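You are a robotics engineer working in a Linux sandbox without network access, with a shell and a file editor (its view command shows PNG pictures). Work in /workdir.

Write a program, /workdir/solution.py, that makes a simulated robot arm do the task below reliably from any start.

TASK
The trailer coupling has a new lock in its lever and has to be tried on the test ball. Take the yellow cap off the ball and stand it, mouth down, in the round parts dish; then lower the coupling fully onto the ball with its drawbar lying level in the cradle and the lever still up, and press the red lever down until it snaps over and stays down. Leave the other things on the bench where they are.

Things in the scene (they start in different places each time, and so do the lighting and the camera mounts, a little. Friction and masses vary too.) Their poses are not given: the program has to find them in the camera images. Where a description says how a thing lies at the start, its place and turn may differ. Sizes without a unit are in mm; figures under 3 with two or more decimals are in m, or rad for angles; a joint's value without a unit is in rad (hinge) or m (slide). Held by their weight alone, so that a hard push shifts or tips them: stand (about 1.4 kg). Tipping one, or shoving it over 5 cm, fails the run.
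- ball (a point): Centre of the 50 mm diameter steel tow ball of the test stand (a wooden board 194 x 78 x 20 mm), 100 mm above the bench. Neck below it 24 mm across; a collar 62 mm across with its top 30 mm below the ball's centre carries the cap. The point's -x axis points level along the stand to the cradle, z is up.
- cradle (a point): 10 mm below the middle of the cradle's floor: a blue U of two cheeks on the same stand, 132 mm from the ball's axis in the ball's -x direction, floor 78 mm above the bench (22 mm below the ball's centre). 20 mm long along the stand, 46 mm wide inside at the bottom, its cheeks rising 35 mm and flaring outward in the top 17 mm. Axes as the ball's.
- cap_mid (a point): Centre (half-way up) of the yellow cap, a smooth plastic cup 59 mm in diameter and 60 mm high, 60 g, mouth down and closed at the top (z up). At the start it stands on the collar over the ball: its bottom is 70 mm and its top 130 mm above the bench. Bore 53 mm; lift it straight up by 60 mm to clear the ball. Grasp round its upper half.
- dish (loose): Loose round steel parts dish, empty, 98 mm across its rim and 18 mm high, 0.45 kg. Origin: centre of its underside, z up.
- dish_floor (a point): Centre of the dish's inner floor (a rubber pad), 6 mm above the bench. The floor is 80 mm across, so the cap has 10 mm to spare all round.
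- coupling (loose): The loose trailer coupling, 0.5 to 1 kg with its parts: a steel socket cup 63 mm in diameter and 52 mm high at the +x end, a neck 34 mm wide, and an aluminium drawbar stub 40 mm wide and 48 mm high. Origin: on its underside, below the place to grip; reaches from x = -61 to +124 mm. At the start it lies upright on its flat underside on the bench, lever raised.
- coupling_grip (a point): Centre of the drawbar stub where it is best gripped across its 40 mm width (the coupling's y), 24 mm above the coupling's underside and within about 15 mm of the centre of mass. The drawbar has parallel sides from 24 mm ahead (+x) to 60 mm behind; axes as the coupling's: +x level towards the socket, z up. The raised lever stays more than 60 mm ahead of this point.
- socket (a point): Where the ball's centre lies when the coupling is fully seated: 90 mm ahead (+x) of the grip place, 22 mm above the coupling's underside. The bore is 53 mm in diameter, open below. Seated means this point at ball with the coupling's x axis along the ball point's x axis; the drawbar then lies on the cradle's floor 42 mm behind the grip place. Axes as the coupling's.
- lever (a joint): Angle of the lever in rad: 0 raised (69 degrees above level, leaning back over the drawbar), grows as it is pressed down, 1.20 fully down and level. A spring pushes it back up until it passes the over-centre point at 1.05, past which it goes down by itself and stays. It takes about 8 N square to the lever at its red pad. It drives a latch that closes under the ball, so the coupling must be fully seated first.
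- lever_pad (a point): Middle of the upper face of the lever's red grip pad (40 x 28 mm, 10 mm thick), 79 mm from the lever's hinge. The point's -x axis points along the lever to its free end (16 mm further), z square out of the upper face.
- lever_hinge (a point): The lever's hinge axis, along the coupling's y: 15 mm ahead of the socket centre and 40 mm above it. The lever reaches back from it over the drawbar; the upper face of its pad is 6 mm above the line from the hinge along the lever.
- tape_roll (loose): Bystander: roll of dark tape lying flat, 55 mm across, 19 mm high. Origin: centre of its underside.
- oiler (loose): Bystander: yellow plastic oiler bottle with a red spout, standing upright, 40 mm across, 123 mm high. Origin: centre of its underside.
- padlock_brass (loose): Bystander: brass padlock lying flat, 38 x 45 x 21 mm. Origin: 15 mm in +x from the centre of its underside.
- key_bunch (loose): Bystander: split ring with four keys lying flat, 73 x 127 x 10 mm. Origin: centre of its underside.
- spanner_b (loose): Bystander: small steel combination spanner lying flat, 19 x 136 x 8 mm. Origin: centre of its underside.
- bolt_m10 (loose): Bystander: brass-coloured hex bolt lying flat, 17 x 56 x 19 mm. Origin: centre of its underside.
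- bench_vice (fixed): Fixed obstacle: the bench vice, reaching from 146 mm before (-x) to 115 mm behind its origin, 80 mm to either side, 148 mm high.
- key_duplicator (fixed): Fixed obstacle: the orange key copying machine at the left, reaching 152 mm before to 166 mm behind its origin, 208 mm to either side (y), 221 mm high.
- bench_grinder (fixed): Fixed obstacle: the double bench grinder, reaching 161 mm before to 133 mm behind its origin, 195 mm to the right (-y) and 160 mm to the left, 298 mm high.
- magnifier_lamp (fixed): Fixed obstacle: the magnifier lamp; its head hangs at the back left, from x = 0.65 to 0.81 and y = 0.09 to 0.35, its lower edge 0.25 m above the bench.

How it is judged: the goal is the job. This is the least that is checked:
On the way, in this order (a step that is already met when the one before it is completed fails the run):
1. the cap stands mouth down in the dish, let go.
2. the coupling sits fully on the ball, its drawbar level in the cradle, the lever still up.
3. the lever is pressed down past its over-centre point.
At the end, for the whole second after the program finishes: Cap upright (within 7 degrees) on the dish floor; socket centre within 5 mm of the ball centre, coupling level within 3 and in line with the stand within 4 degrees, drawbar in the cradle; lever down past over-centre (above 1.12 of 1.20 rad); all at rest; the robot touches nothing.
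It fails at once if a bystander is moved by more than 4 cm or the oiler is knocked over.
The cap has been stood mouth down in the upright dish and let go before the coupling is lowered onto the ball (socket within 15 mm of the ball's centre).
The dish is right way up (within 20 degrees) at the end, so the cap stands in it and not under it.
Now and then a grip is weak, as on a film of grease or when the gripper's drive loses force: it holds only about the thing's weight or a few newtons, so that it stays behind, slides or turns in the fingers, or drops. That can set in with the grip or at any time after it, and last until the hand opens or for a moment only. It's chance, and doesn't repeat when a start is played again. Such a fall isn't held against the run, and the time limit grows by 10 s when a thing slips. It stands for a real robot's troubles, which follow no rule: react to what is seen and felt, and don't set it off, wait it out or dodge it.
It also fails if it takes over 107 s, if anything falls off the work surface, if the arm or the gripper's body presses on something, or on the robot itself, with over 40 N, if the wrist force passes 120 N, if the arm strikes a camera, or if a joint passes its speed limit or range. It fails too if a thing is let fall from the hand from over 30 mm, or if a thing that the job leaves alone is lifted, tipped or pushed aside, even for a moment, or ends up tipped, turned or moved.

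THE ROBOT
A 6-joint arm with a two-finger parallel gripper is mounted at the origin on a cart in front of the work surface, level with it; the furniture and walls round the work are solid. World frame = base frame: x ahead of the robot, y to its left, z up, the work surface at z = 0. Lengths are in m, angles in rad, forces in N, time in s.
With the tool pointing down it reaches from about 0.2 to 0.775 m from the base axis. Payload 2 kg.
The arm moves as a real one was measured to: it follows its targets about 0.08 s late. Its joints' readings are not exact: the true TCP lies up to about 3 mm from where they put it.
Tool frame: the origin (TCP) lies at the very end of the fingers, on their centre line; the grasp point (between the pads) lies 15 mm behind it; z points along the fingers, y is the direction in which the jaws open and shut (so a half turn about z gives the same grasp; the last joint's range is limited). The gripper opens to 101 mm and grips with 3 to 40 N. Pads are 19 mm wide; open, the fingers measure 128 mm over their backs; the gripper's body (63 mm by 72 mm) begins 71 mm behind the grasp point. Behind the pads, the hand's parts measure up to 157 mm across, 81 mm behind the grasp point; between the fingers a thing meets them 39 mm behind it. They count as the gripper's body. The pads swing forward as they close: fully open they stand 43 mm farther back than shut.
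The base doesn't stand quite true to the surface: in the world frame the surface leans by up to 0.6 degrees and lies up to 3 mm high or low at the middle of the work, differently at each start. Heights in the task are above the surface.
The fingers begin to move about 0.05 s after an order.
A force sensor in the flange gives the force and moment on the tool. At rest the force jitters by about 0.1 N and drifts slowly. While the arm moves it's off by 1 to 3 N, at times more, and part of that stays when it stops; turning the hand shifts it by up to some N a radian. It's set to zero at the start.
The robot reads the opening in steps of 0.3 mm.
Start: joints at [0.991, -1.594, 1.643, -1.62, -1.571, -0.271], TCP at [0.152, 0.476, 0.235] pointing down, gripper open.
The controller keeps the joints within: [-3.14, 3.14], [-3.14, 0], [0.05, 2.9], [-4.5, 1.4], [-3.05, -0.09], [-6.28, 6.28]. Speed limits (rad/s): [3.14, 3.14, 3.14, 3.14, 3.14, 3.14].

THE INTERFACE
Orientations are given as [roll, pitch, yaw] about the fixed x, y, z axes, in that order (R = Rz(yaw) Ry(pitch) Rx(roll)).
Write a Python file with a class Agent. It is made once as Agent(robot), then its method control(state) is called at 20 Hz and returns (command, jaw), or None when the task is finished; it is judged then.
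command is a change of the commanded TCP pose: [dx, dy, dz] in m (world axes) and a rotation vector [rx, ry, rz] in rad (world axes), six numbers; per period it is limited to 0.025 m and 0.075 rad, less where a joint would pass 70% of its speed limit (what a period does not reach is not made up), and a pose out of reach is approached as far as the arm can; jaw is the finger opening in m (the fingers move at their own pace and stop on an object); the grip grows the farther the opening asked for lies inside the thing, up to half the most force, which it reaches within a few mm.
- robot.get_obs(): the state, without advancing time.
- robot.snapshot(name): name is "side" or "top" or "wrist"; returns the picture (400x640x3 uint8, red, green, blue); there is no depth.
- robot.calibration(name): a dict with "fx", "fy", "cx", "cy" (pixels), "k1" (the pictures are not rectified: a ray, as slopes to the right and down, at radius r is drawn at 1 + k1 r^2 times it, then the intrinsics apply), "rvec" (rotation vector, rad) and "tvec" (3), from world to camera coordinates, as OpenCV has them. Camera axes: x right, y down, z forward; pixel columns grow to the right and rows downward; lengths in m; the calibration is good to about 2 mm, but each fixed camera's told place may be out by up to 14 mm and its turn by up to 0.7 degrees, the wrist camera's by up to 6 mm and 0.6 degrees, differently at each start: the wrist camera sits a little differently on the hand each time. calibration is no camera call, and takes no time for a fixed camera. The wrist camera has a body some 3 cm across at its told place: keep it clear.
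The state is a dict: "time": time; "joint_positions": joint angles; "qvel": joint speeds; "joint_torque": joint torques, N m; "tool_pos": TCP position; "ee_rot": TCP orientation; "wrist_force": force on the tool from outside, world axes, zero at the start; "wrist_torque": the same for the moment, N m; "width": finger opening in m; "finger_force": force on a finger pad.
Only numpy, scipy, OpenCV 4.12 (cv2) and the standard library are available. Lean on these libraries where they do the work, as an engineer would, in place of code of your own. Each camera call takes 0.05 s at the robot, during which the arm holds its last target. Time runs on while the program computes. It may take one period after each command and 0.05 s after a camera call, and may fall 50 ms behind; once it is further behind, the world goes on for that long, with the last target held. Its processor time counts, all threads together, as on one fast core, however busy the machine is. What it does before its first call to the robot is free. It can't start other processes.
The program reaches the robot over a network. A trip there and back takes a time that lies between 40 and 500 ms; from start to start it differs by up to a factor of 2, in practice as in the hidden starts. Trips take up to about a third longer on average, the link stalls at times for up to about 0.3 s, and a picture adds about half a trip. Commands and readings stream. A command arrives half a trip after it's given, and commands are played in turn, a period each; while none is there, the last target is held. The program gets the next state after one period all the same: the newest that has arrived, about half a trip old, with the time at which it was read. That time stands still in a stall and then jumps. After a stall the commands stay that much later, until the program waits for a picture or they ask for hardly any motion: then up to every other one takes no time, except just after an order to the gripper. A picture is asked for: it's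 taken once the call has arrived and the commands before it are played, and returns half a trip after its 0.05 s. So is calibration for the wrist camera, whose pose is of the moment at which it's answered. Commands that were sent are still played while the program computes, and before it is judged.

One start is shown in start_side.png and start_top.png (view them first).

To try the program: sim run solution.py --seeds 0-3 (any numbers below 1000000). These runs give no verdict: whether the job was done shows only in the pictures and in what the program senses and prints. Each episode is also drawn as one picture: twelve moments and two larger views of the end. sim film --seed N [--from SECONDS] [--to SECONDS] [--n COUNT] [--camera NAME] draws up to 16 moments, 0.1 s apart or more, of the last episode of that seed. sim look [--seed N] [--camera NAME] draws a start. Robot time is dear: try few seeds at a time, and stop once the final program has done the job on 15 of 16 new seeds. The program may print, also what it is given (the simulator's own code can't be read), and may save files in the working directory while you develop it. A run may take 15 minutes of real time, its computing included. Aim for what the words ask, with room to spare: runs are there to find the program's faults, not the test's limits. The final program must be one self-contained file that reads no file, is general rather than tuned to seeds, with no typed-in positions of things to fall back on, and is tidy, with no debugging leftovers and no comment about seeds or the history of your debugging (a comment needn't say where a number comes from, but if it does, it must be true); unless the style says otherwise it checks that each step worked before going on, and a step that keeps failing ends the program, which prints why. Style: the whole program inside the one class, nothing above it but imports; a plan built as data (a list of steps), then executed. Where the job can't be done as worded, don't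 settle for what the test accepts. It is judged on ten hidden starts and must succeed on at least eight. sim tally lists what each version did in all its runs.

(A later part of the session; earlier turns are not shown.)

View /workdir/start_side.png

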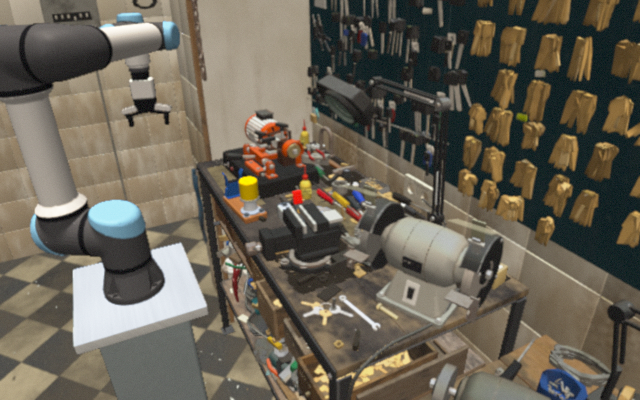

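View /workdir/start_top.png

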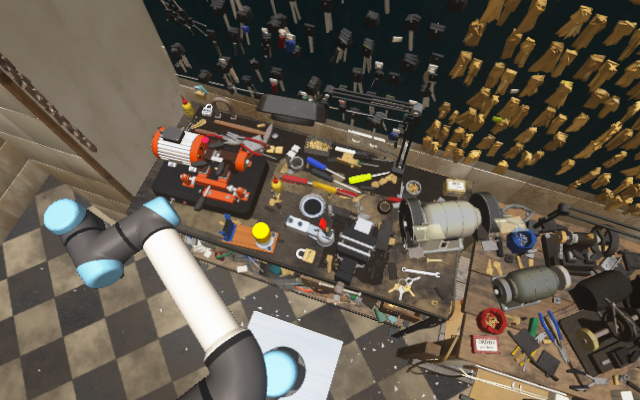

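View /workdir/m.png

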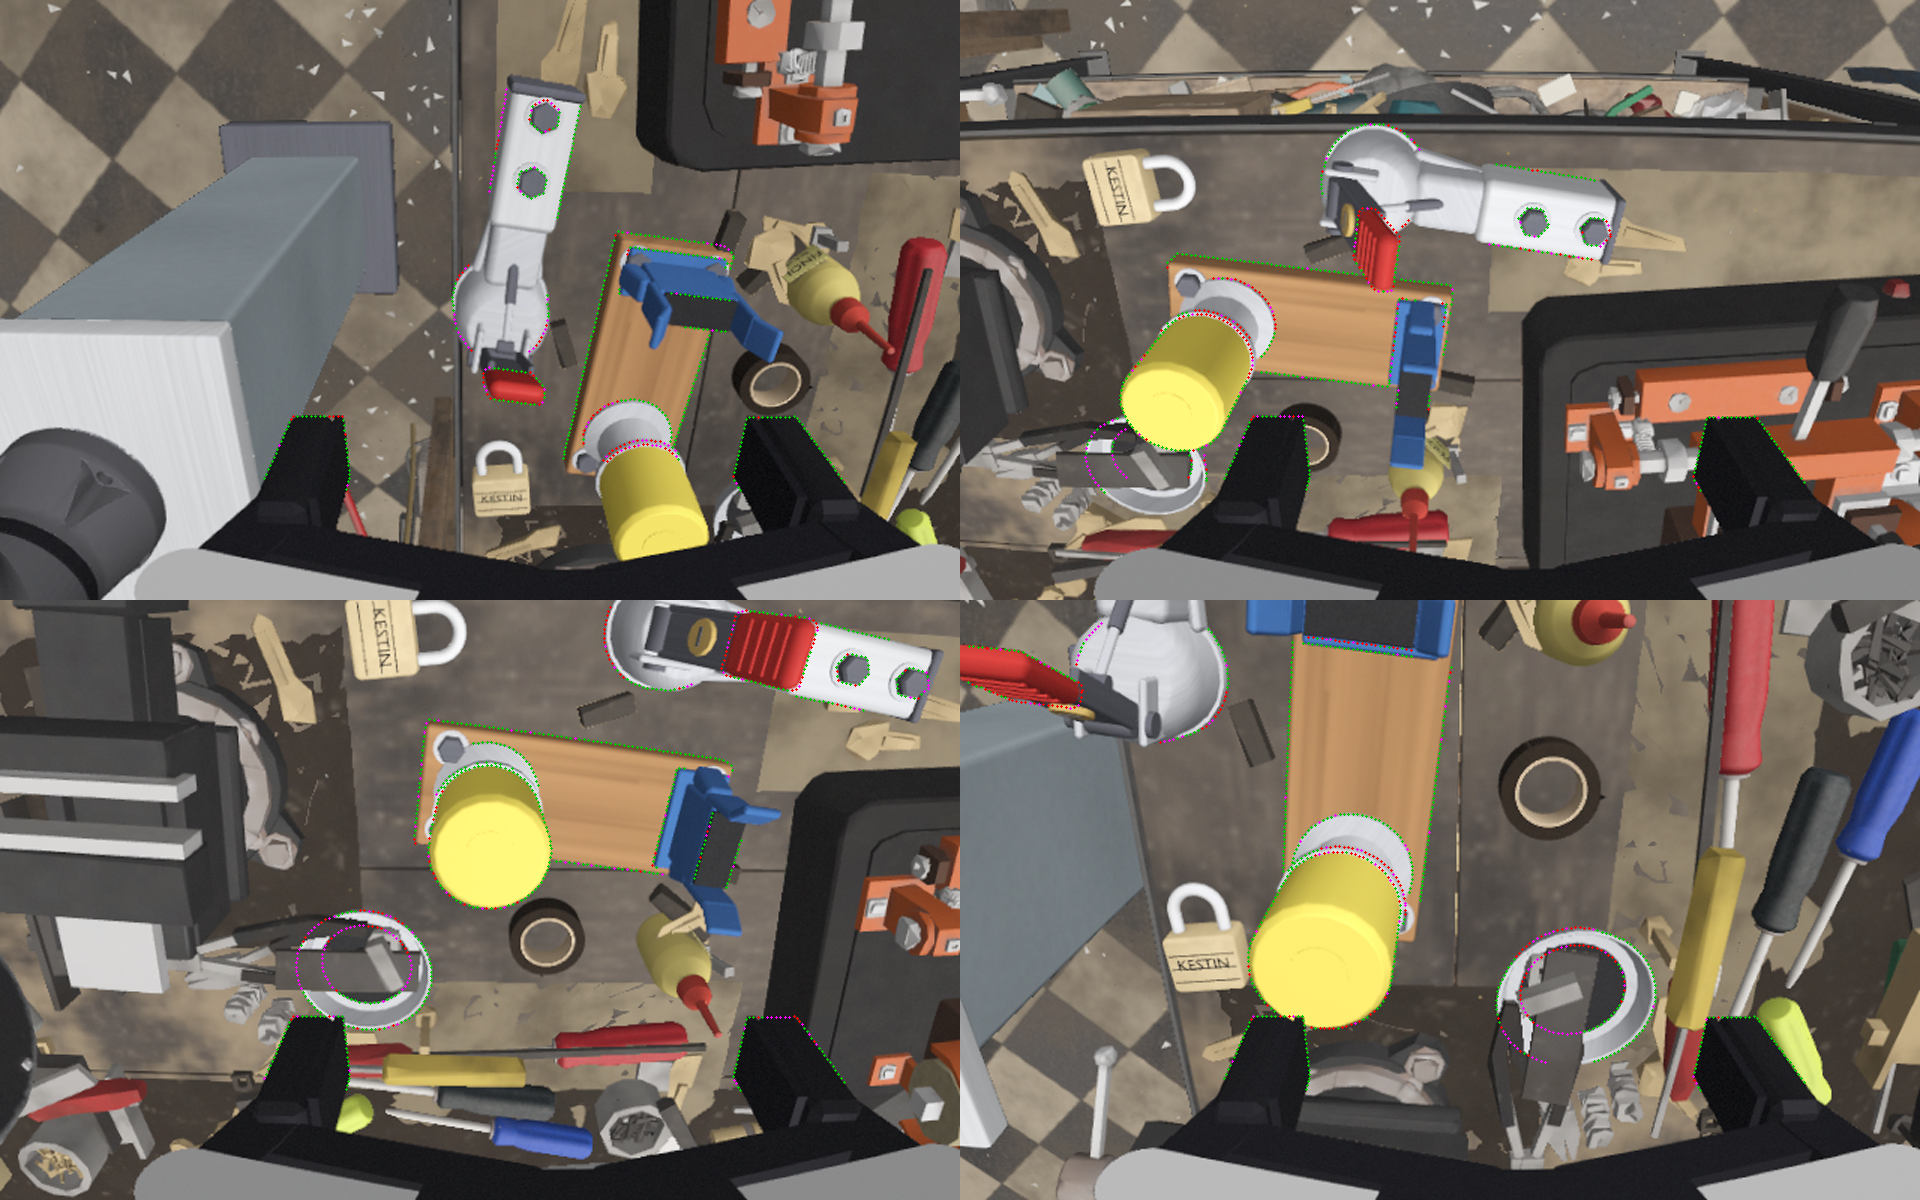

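```bash
cd /workdir; python3 - <<'E'
s=open('solution.py').read()
for a,b in [('(8.7, 49.5), (8.7, 55)], -46, 6','(8.5, 49.5), (8.5, 55)], -45, 6'),('(8.7, 49.5), (8.7, 55)], -8, 6','(8.5, 49.5), (8.5, 55)], -8, 6'),
('(31, 66), (31, 70)]), "metal"','(31, 66), (31, 70)]), None'),('(33, 20), (33, 24)','(33, 20), (33, 26)'),('(-33, 33), (20, 24)','(-33, 33), (20, 25)'),('[(33, 6)]','[(34, 6)]'),
('(33.5, 0), (33.5, 2), (31.5, 3), (31.5, 28), (28, 40), (20, 50)','(33.5, 2), (33.5, 5), (31.5, 30), (28, 42), (20, 52)'),('(29.3, 0), (29.3, 57), (26.5, 60)','(29, 0), (29, 57), (26, 60)'),('(-20, 20), (0, 48), 3)','(-20, 20), (0, 48), 4)'),('(-4, 6), 3)','(-4, 6), 4)'),('grid((-46, -8)','grid((-45, -8)')]:
    assert a in s,a; s=s.replace(a,b)
open('solution.py','w').write(s)
E
OMP_NUM_THREADS=1 python3 dev/off.py | tail -20
mkdir -p looks; for s in $(seq 0 59); do f=$(sim look --seed $s --camera top | awk '{print $2}'); mv $f looks/$s.png; done
cat > dev/stat.py <<'E'
import sys;sys.path.insert(0,'dev')
from off import *
d=pickle.load(open('data/a11.pk','rb'));a=mk(d)
s=cv2.SIFT_create();mask=np.zeros((400,640),np.uint8);mask[130:320,160:470]=255
k0,d0=s.detectAndCompute(d['top'],mask);ims=[]
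for i in range(60):
    im=cv2.imread(f'looks/{i}.png')[...,::-1].copy();k,dd=s.detectAndCompute(im,mask)
    m=[x for x,y in cv2.BFMatcher().knnMatch(dd,d0,2) if x.distance<.7*y.distance]
    H=cv2.findHomography(np.float32([k[x.queryIdx].pt for x in m]),np.float32([k0[x.trainIdx].pt for x in m]),cv2.RANSAC,2)[0]
    v=tv(a,cv2.warpPerspective(im,H,(640,400),flags=cv2.INTER_CUBIC));out=[]
    for n in('stand','coupling','dish'):
        sc,P=a.match(n,[v],a.SEARCH_AREA,0,[0] if n=='dish' else np.arange(-np.pi,np.pi,np.pi/40));p=show(P);out+=[p[0]+21,p[1]+3,p[5],round(sc*100)]
        cv2.circle(v.image,tuple(a.project(v,P,np.zeros((1,3)))[0].astype(int).tolist()),2,(0,255,0),-1)
    print(i,np.array(out).astype(int));ims.append(v.image[160:280,210:400,::-1])
cv2.imwrite('m.png',np.vstack([np.hstack(ims[i:i+10]) for i in range(0,60,10)]))
E
mv dev/stat.py dev/lay.py; python3 dev/lay.py
```

View /workdir/m.png

```text
{'stand': np.float64(0.8997809419496167), 'coupling': np.float64(0.8396946564885496), 'dish': np.float64(0.6529147982062781), 'cap': np.float64(0.9320531757754801)} 1.769043207168579
stand [456.4  87.9  -3.8  -0.1  -0.4 -97.2]
coupling [372.7 281.8  -4.3  -0.2  -0.1 -98.6]
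dish [588.4   1.9  -3.    0.    0.1  -0.4]
cap [455.9  88.8  65.7   0.1  -0.1 -99.7]
[ 4.1 -1.2  0.1  0.1 -0.4 -0.1]
('hand', 2, 'dark') 500 [ 0.05  0.03  0.29 -0.15] 0.15
('hand', 3, 'dark') 469 [-0.58 -0.19  0.56  0.08] 0.2
('cap', 5, 'yellow') 649 [-0.08 -0.05  0.28 -0.2 ] 0.32
('coupling', 6, 'red') 344 [-0.12  0.09  0.01 -0.18] 0.38
('coupling', 8, 'dark') 130 [ 0.17  0.16 -0.09 -0.04] 0.13
('coupling', 9, 'dark') 131 [ 0.2   0.11 -0.07 -0.03] 0.13
('coupling', 12, 'metal') 242 [-0.12  0.09 -0.42 -0.32] 0.19
('coupling', 13, 'metal') 328 [-0.33 -0.1   2.32  0.07] 0.35
('stand', 18, 'dark') 206 [-0.12 -0.08 -0.69  0.08] 0.32
('stand', 20, 'blue') 257 [-0.16  0.48  1.25  0.29] 0.21
('stand', 22, 'metal') 273 [-0.62 -0.07  1.8  -0.26] 0.27
('stand', 23, 'wood') 978 [-0.21 -0.11  0.41 -0.28] 0.19
('dish', 24, 'dark') 310 [-0.17  0.19 -0.28  0.01] 0.25
('dish', 25, 'metal') 515 [-0.11  0.33  1.07 -0.32] 0.23
0 [375 200 -94  86 486 116 -72  83 585 131   0  84]
1 [ 384  212  -81   84  561  170  -85   82  666 -139    0   71]
2 [ 522   29  -94   93  366  380  -81   83  675 -124    0   72]
3 [480  41 -90  97 381 338 -85  85 579 107   0  82]
4 [393 227 -90  86 486 101 -81  85 585 113   0  78]
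5 [366 209 -94  89 480 185 -85  87 597 134   0  75]
6 [ 570   26  -90   91  381  275  -90   86  672 -145    0   65]
7 [372 227 -94  83 456  98 -67  85 579 143   0  74]
8 [486  56 -85  96 387 260 -94  90 582 101   0  71]
9 [ 390  227  -85   88  531  170  -72   85  675 -127    0   70]
10 [471  44 -94  92 381 275 -85  91 576 116   0  86]
11 [456  89 -99  93 375 278 -99  82 588   2   0  41]
12 [372 206 -94  80 477 110 -99  89 594   8   0  42]
13 [366 233 -94  83 453 119 -94  90 582 107   0  84]
14 [465  68 -90  96 372 335 -90  92 579 -13   0  55]
15 [375 215 -99  89 495 149 -81  88 594 137   0  75]
16 [384 200 -90  92 492 152 -90  88 591 137   0  82]
17 [483 104 -90  88 372 263 -85  83 600 134   0  62]
18 [ 378  218  -99   85  519  122  -90   84  675 -130    0   69]
19 [ 573   -7  -90   87  375  257  -99   86  681 -136    0   67]
20 [375 203 -90  90 477  95 -81  87 576 113   0  74]
21 [ 381  218  -85   83  555  155  -90   83  669 -115    0   60]
22 [ 387  230  -85   87  441   92  -76   87  693 -133    0   70]
23 [ 492   98  -94   92  363  311  -81   81  675 -118    0   71]
24 [ 381  179  -90   90  492  110 -112   87  594   80    0   63]
25 [477  29 -90  98 369 257 -81  83 603  11   0  32]
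26 [375 209 -90  77 474 143 -76  88 573 152   0  77]
27 [ 441  101  -85   94  537   77 -112   87  681 -124    0   73]
28 [ 390  200  -85   90  525   89  -85   86  669 -112    0   68]
29 [ 477   35  -90   95  369  260  -85   91  669 -133    0   77]
30 [ 378  212  -90   87  474  131 -103   90  582  131    0   82]
31 [ 384  197  -90   93  498  116  -76   85  696 -136    0   58]
32 [ 564   47  -90   88  381  338  -90   88  669 -130    0   64]
33 [ 378  212  -94   82  501   98 -103   86  594   17    0   54]
34 [468  56 -90  93 375 278 -81  86 579 134   0  78]
35 [375 200 -85  85 477  95 -81  83 582  83   0  66]
36 [387 221 -90  88 483 185 -94  89 564 -16   0  41]
37 [ 381  212  -85   83  480  149 -108   87  549   83    0   66]
38 [480  41 -90  98 387 257 -90  86 603   5   0  34]
39 [ 441  107  -90   94  549   95 -112   91  681 -115    0   69]
40 [ 372  230  -99   83  576   92  -90   82  675 -115    0   60]
41 [ 522   44  -85   89  378  317  -94   84  648 -169    0   73]
42 [ 510  113  -85   85  372  326  -90   86  675 -142    0   60]
43 [384 209 -90  94 471  98 -94  87 579  71   0  72]
44 [ 486   47  -90   96  393  254  -81   82  678 -130    0   61]
45 [492  47 -85  95 372 311 -76  80 588 113   0  67]
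46 [ 414  104  -90   95  540   77  -76   86  663 -133    0   77]
47 [501  62 -94  96 393 293 -76  86 603  44   0  49]
48 [483  47 -85  97 369 341 -76  87 591   5   0  35]
49 [471  56 -90  94 375 260 -76  89 609  50   0  60]
50 [375 224 -90  79 462  98 -67  83 561 149   0  87]
51 [477  41 -90  98 378 257 -99  86 576 134   0  71]
52 [384 218 -90  85 480  98 -90  92 585 122   0  82]
53 [ 375  224  -85   86  507  152  -76   85  675 -133    0   74]
54 [ 369  209  -94   86  486  179  -72   86  675 -130    0   67]
55 [ 549   11  -90   97  369  308  -90   84  675 -112    0   63]
56 [474  35 -90  98 381 338 -85  85 567 137   0  71]
57 [ 489   32  -90   96  378  257  -85   86  666 -121    0   69]
58 [393 203 -90  85 468 125 -99  88 597  29   0  55]
59 [ 378  203  -90   87  480  146  -81   89  669 -154    0   70]
```

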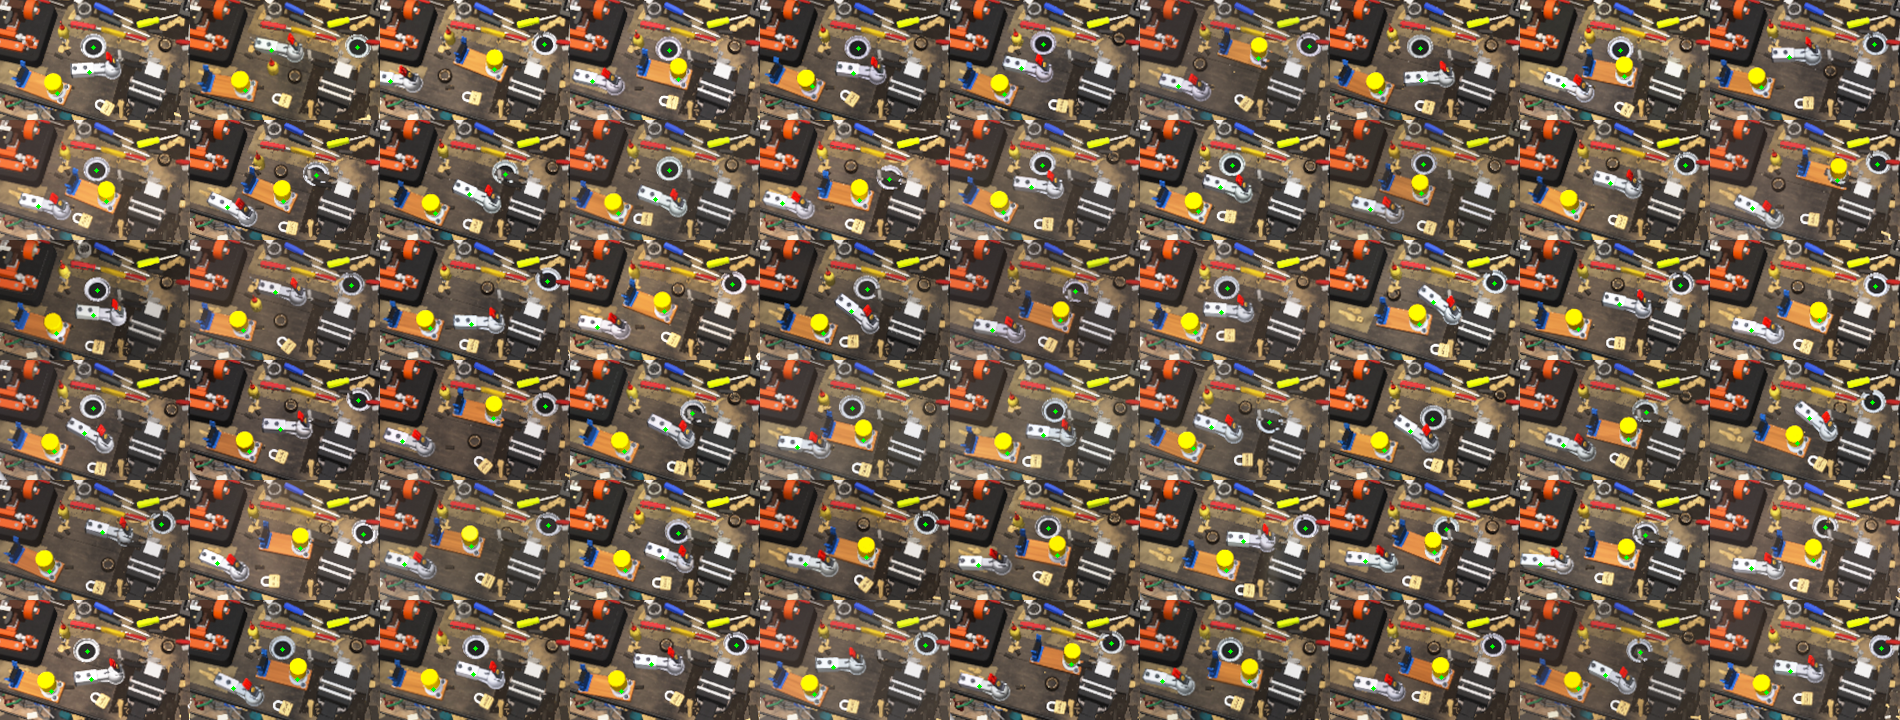

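```bash
cd /workdir; python3 - <<'E'
s=open('solution.py').read()
for a,b in [('        position[0] = min(position[0], self.LAMP[0, 0] - 0.10)\n','        position[:2] = np.clip(position[:2], *self.VIEWING_AREA)\n'),
('    TRAVEL_HEIGHT =','    VIEWING_AREA = np.array([[0.28, -0.05], [0.55, 0.42]])\n    TRAVEL_HEIGHT ='),
('(33, 20), (33, 26)','(33, 20), (33, 28)'),('(-33, 33), (20, 25)','(-33, 33), (20, 26)'),('(33.5, 2), (33.5, 5), (31.5, 30), (28, 42), (20, 52)','(33.5, 4), (33.5, 6), (31.5, 32), (28, 44), (20, 52)')]:
    assert a in s,a; s=s.replace(a,b)
open('solution.py','w').write(s)
E
cat > dev/hook.py <<'E'

import pickle
_Base=Agent
def _show(P): return np.r_[P[:3,3]*1e3,Rotation.from_matrix(P[:3,:3]).as_euler('xyz',degrees=True)].round(1).tolist()
class Agent(_Base):
    def __init__(s,robot):
        s.L=[];s.V=[];s.step='';s.F=[];s.ev=[]
        super().__init__(robot);s.st0=s.state;s.m0=s.mount
    def say(s,*a): s.ev.append('%.1f '%s.state['time']+' '.join(map(str,a)))
    def make_plan(s):
        def wrap(n,f):
            def g():
                s.step=n;s.say('==',n);yield from f()
            return g
        return [(p[0],wrap(p[0],p[1]),*p[2:]) for p in super().make_plan()]
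    def snapshot(s,c):
        v=super().snapshot(c);v.t=s.state['time'];v.step=s.step;s.V.append(v);return v
    def match(s,name,*a,**k):
        r=super().match(name,*a,**k);s.say('  match',name,round(float(r[0]),2),_show(r[1]));return r
    def fit(s,views,spreads,calibrate=False,**k):
        b=dict(s.poses);q=super().fit(views,spreads,calibrate,**k)
        for n in spreads: s.say('  fit',n,round(float(q[n]),2),_show(s.poses[n]),'d',_show(np.linalg.inv(b[n])@s.poses[n]))
        if calibrate: s.say('  mount',_show(np.linalg.inv(s.m0)@s.mount))
        s.F.append(([i for i,v in enumerate(s.V) if any(v is w for w in views)],b,dict(s.poses),s.mount,s.lever,spreads));return q
    def require(s,c,r):
        if not c: s.say('!! FAIL',r)
        super().require(c,r)
    def control(s,st):
        try: r=super().control(st)
        except Exception:
            import traceback;print(traceback.format_exc());r=None
        s.L.append((s.step,st,s.target,s.jaw))
        if r is None or (st['time']>104 and len(s.L)%10==0):
            pickle.dump(dict(L=s.L,V=s.V,F=s.F,ev=s.ev,cal=s.lenses,st0=s.st0),open('data/last.pk','wb'))
        return r
E
cat > dev/run.sh <<'E'
#!/bin/bash
cd /workdir; cat solution.py dev/hook.py > dev/t.py
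for s in "$@"; do rm -f data/last.pk; sim run dev/t.py --seeds $s | grep -v '^1 run'; mv data/last.pk data/r$s.pk; [ -z "$Q" ] && python3 -c "
import pickle;print('\n'.join(pickle.load(open('data/r$s.pk','rb'))['ev']))"; done; true
E
cat > dev/tr.py <<'E'
import pickle,sys,numpy as np
np.set_printoptions(precision=1,suppress=True,linewidth=170,floatmode='fixed')
d=pickle.load(open(f'data/r{sys.argv[1]}.pk','rb'));a,b=map(float,sys.argv[2:4]);k=int(sys.argv[4]) if len(sys.argv)>4 else 2
for n,s,T,j in [l for l in d['L'] if a<=l[1]['time']<=b][::k]:
    print('%.2f'%s['time'],n[:8],s['tool_pos']*1e3,'tz %.1f'%(T[2,3]*1e3),'F',s['wrist_force'],'M',s['wrist_torque']*100,'w %.1f/%.0f ff %.1f'%(s['width']*1e3,j*1e3,s['finger_force']))
E
cat > dev/vw.py <<'E'
import sys;sys.path.insert(0,'dev')
from off import *
d=pickle.load(open(f'data/r{sys.argv[1]}.pk','rb'));a=mk(d);ims=[]
for i,v in enumerate(d['V']):
    F=[f for f in d['F'] if i in f[0]]
    if F: _,_,a.poses,a.mount,a.lever,_=F[-1];im=draw(a,v,1)
    else: im=v.image[...,::-1].copy()
    cv2.putText(im,f'{i} {v.t:.1f} {v.step}',(5,15),0,.6,(0,255,255),2);ims.append(im)
if len(sys.argv)>2: ims=ims[int(sys.argv[2]):int(sys.argv[3])]
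while len(ims)%3: ims.append(0*ims[0])
cv2.imwrite('m.png',np.vstack([np.hstack(ims[i:i+3]) for i in range(0,len(ims),3)]))
E
chmod +x dev/run.sh; dev/run.sh 0; python3 dev/vw.py 0
```

View /workdir/m.png

```text
seed 0: stopped at 49.15 s: the force at the wrist passed 120 N (49.15 s, 0.78 s of it while the program computed)
  peaks (forces smoothed over 0.04 s; joint_speed as a share of its limit): {'wrist_N': 120.97, 'joint_speed': 0.53}
seed 0 drawn, picture: /workdir/pics/film_4_0.png
mv: cannot stat 'data/last.pk': No such file or directory
Traceback (most recent call last):
  File "<string>", line 2, in <module>
    import pickle;print('\n'.join(pickle.load(open('data/r0.pk','rb'))['ev']))
                                              ~~~~^^^^^^^^^^^^^^^^^^^
FileNotFoundError: [Errno 2] No such file or directory: 'data/r0.pk'
Traceback (most recent call last):
  File "/workdir/dev/vw.py", line 3, in <module>
    d=pickle.load(open(f'data/r{sys.argv[1]}.pk','rb'));a=mk(d);ims=[]
                  ~~~~^^^^^^^^^^^^^^^^^^^^^^^^^^^^^^^^
FileNotFoundError: [Errno 2] No such file or directory: 'data/r0.pk'
```

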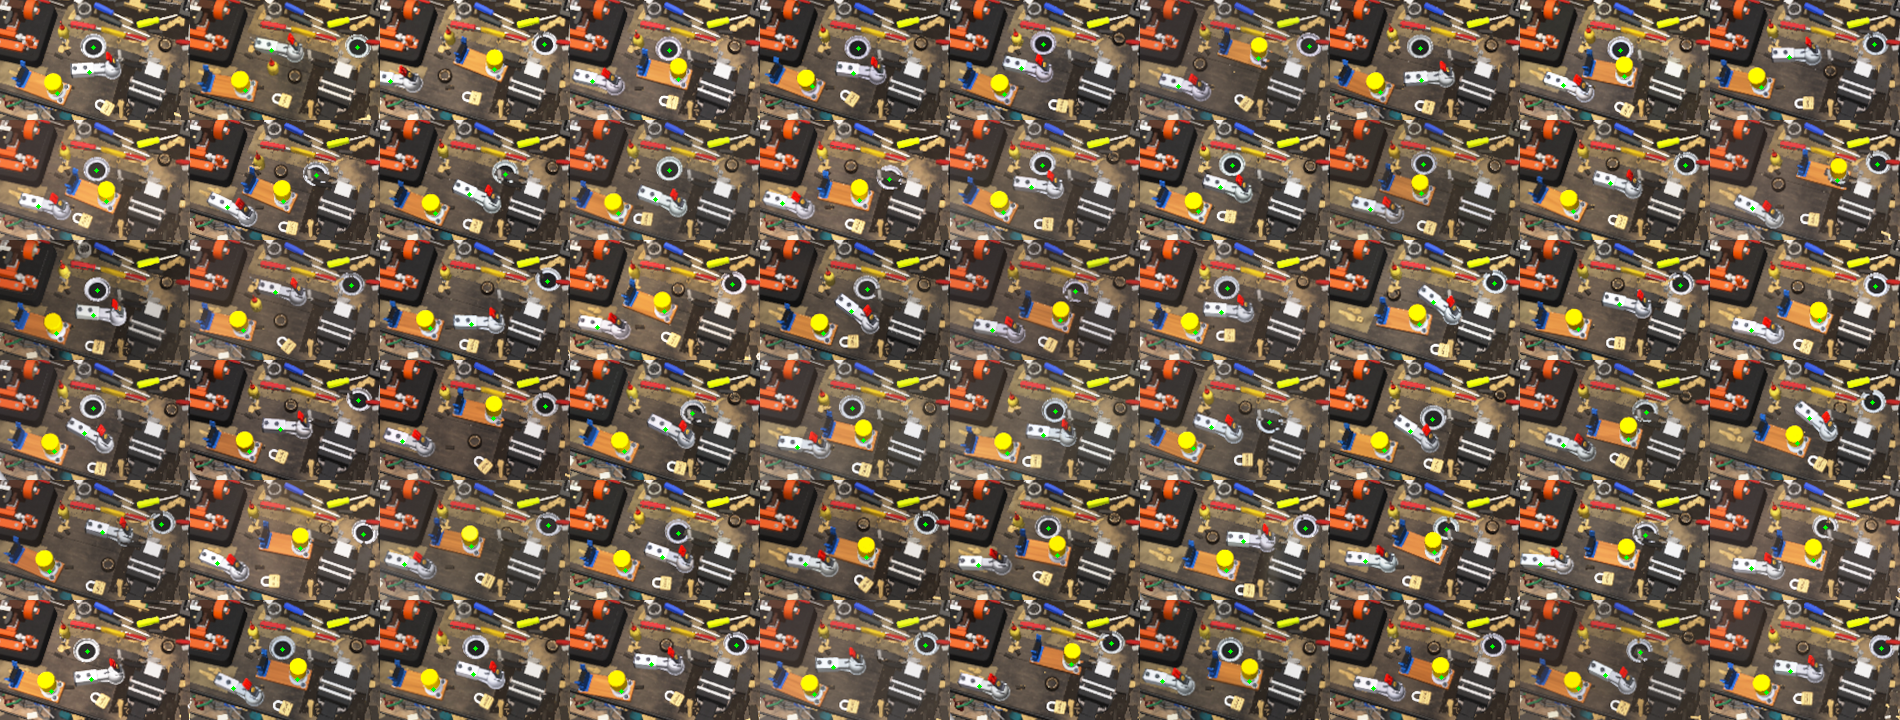

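View /workdir/pics/film_4_0.png

```bash
cd /workdir; sim film --seed 0 --from 34 --to 49.2 --n 16 --camera wrist
```

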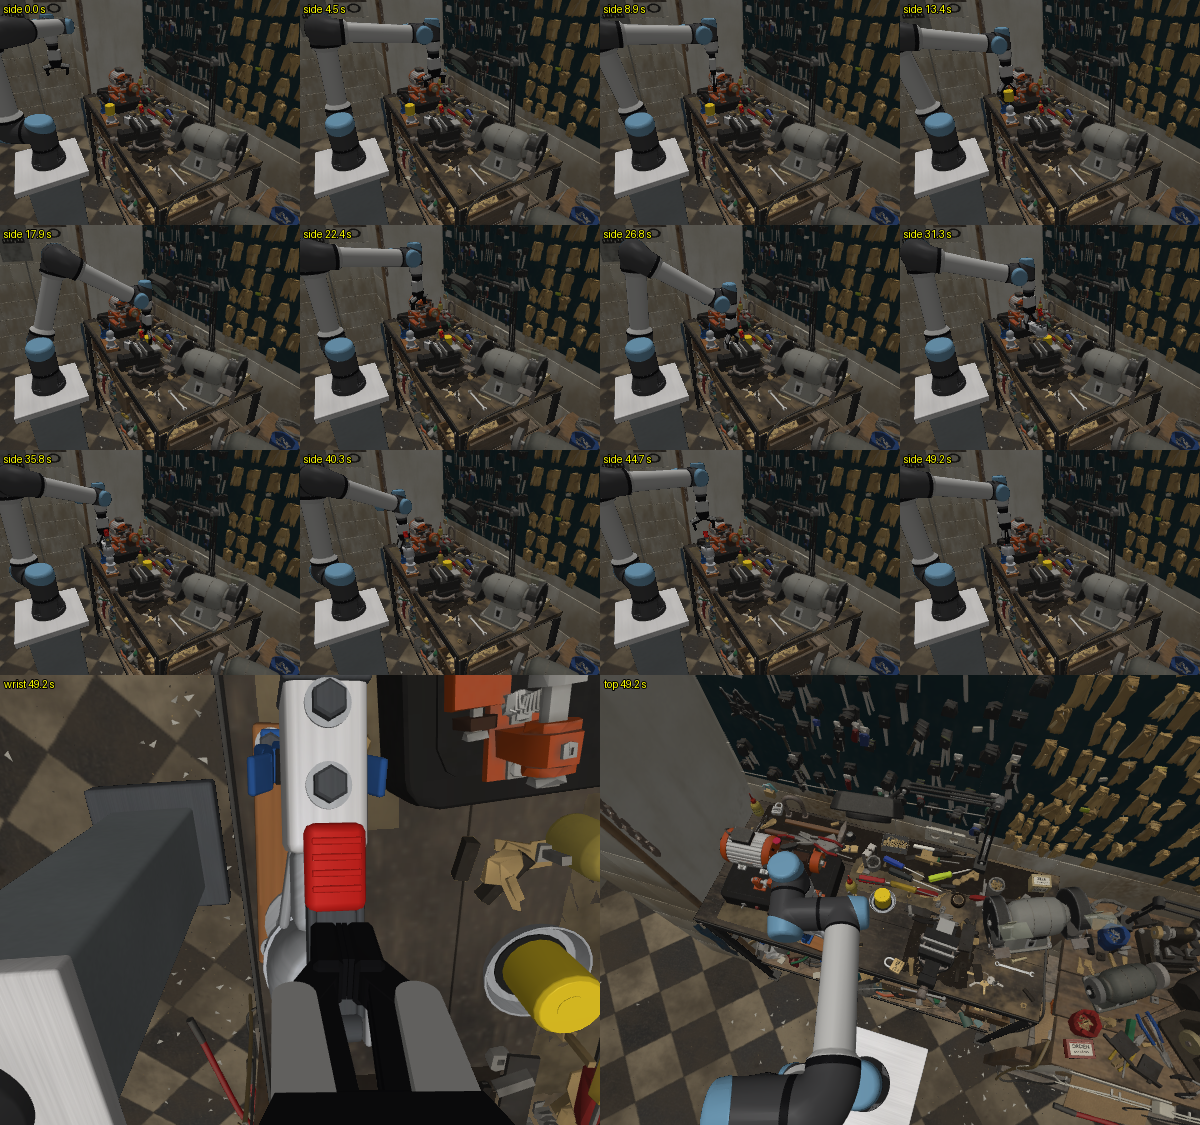

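```text
picture: /workdir/pics/part_0_0.png
```

View /workdir/pics/part_0_0.png

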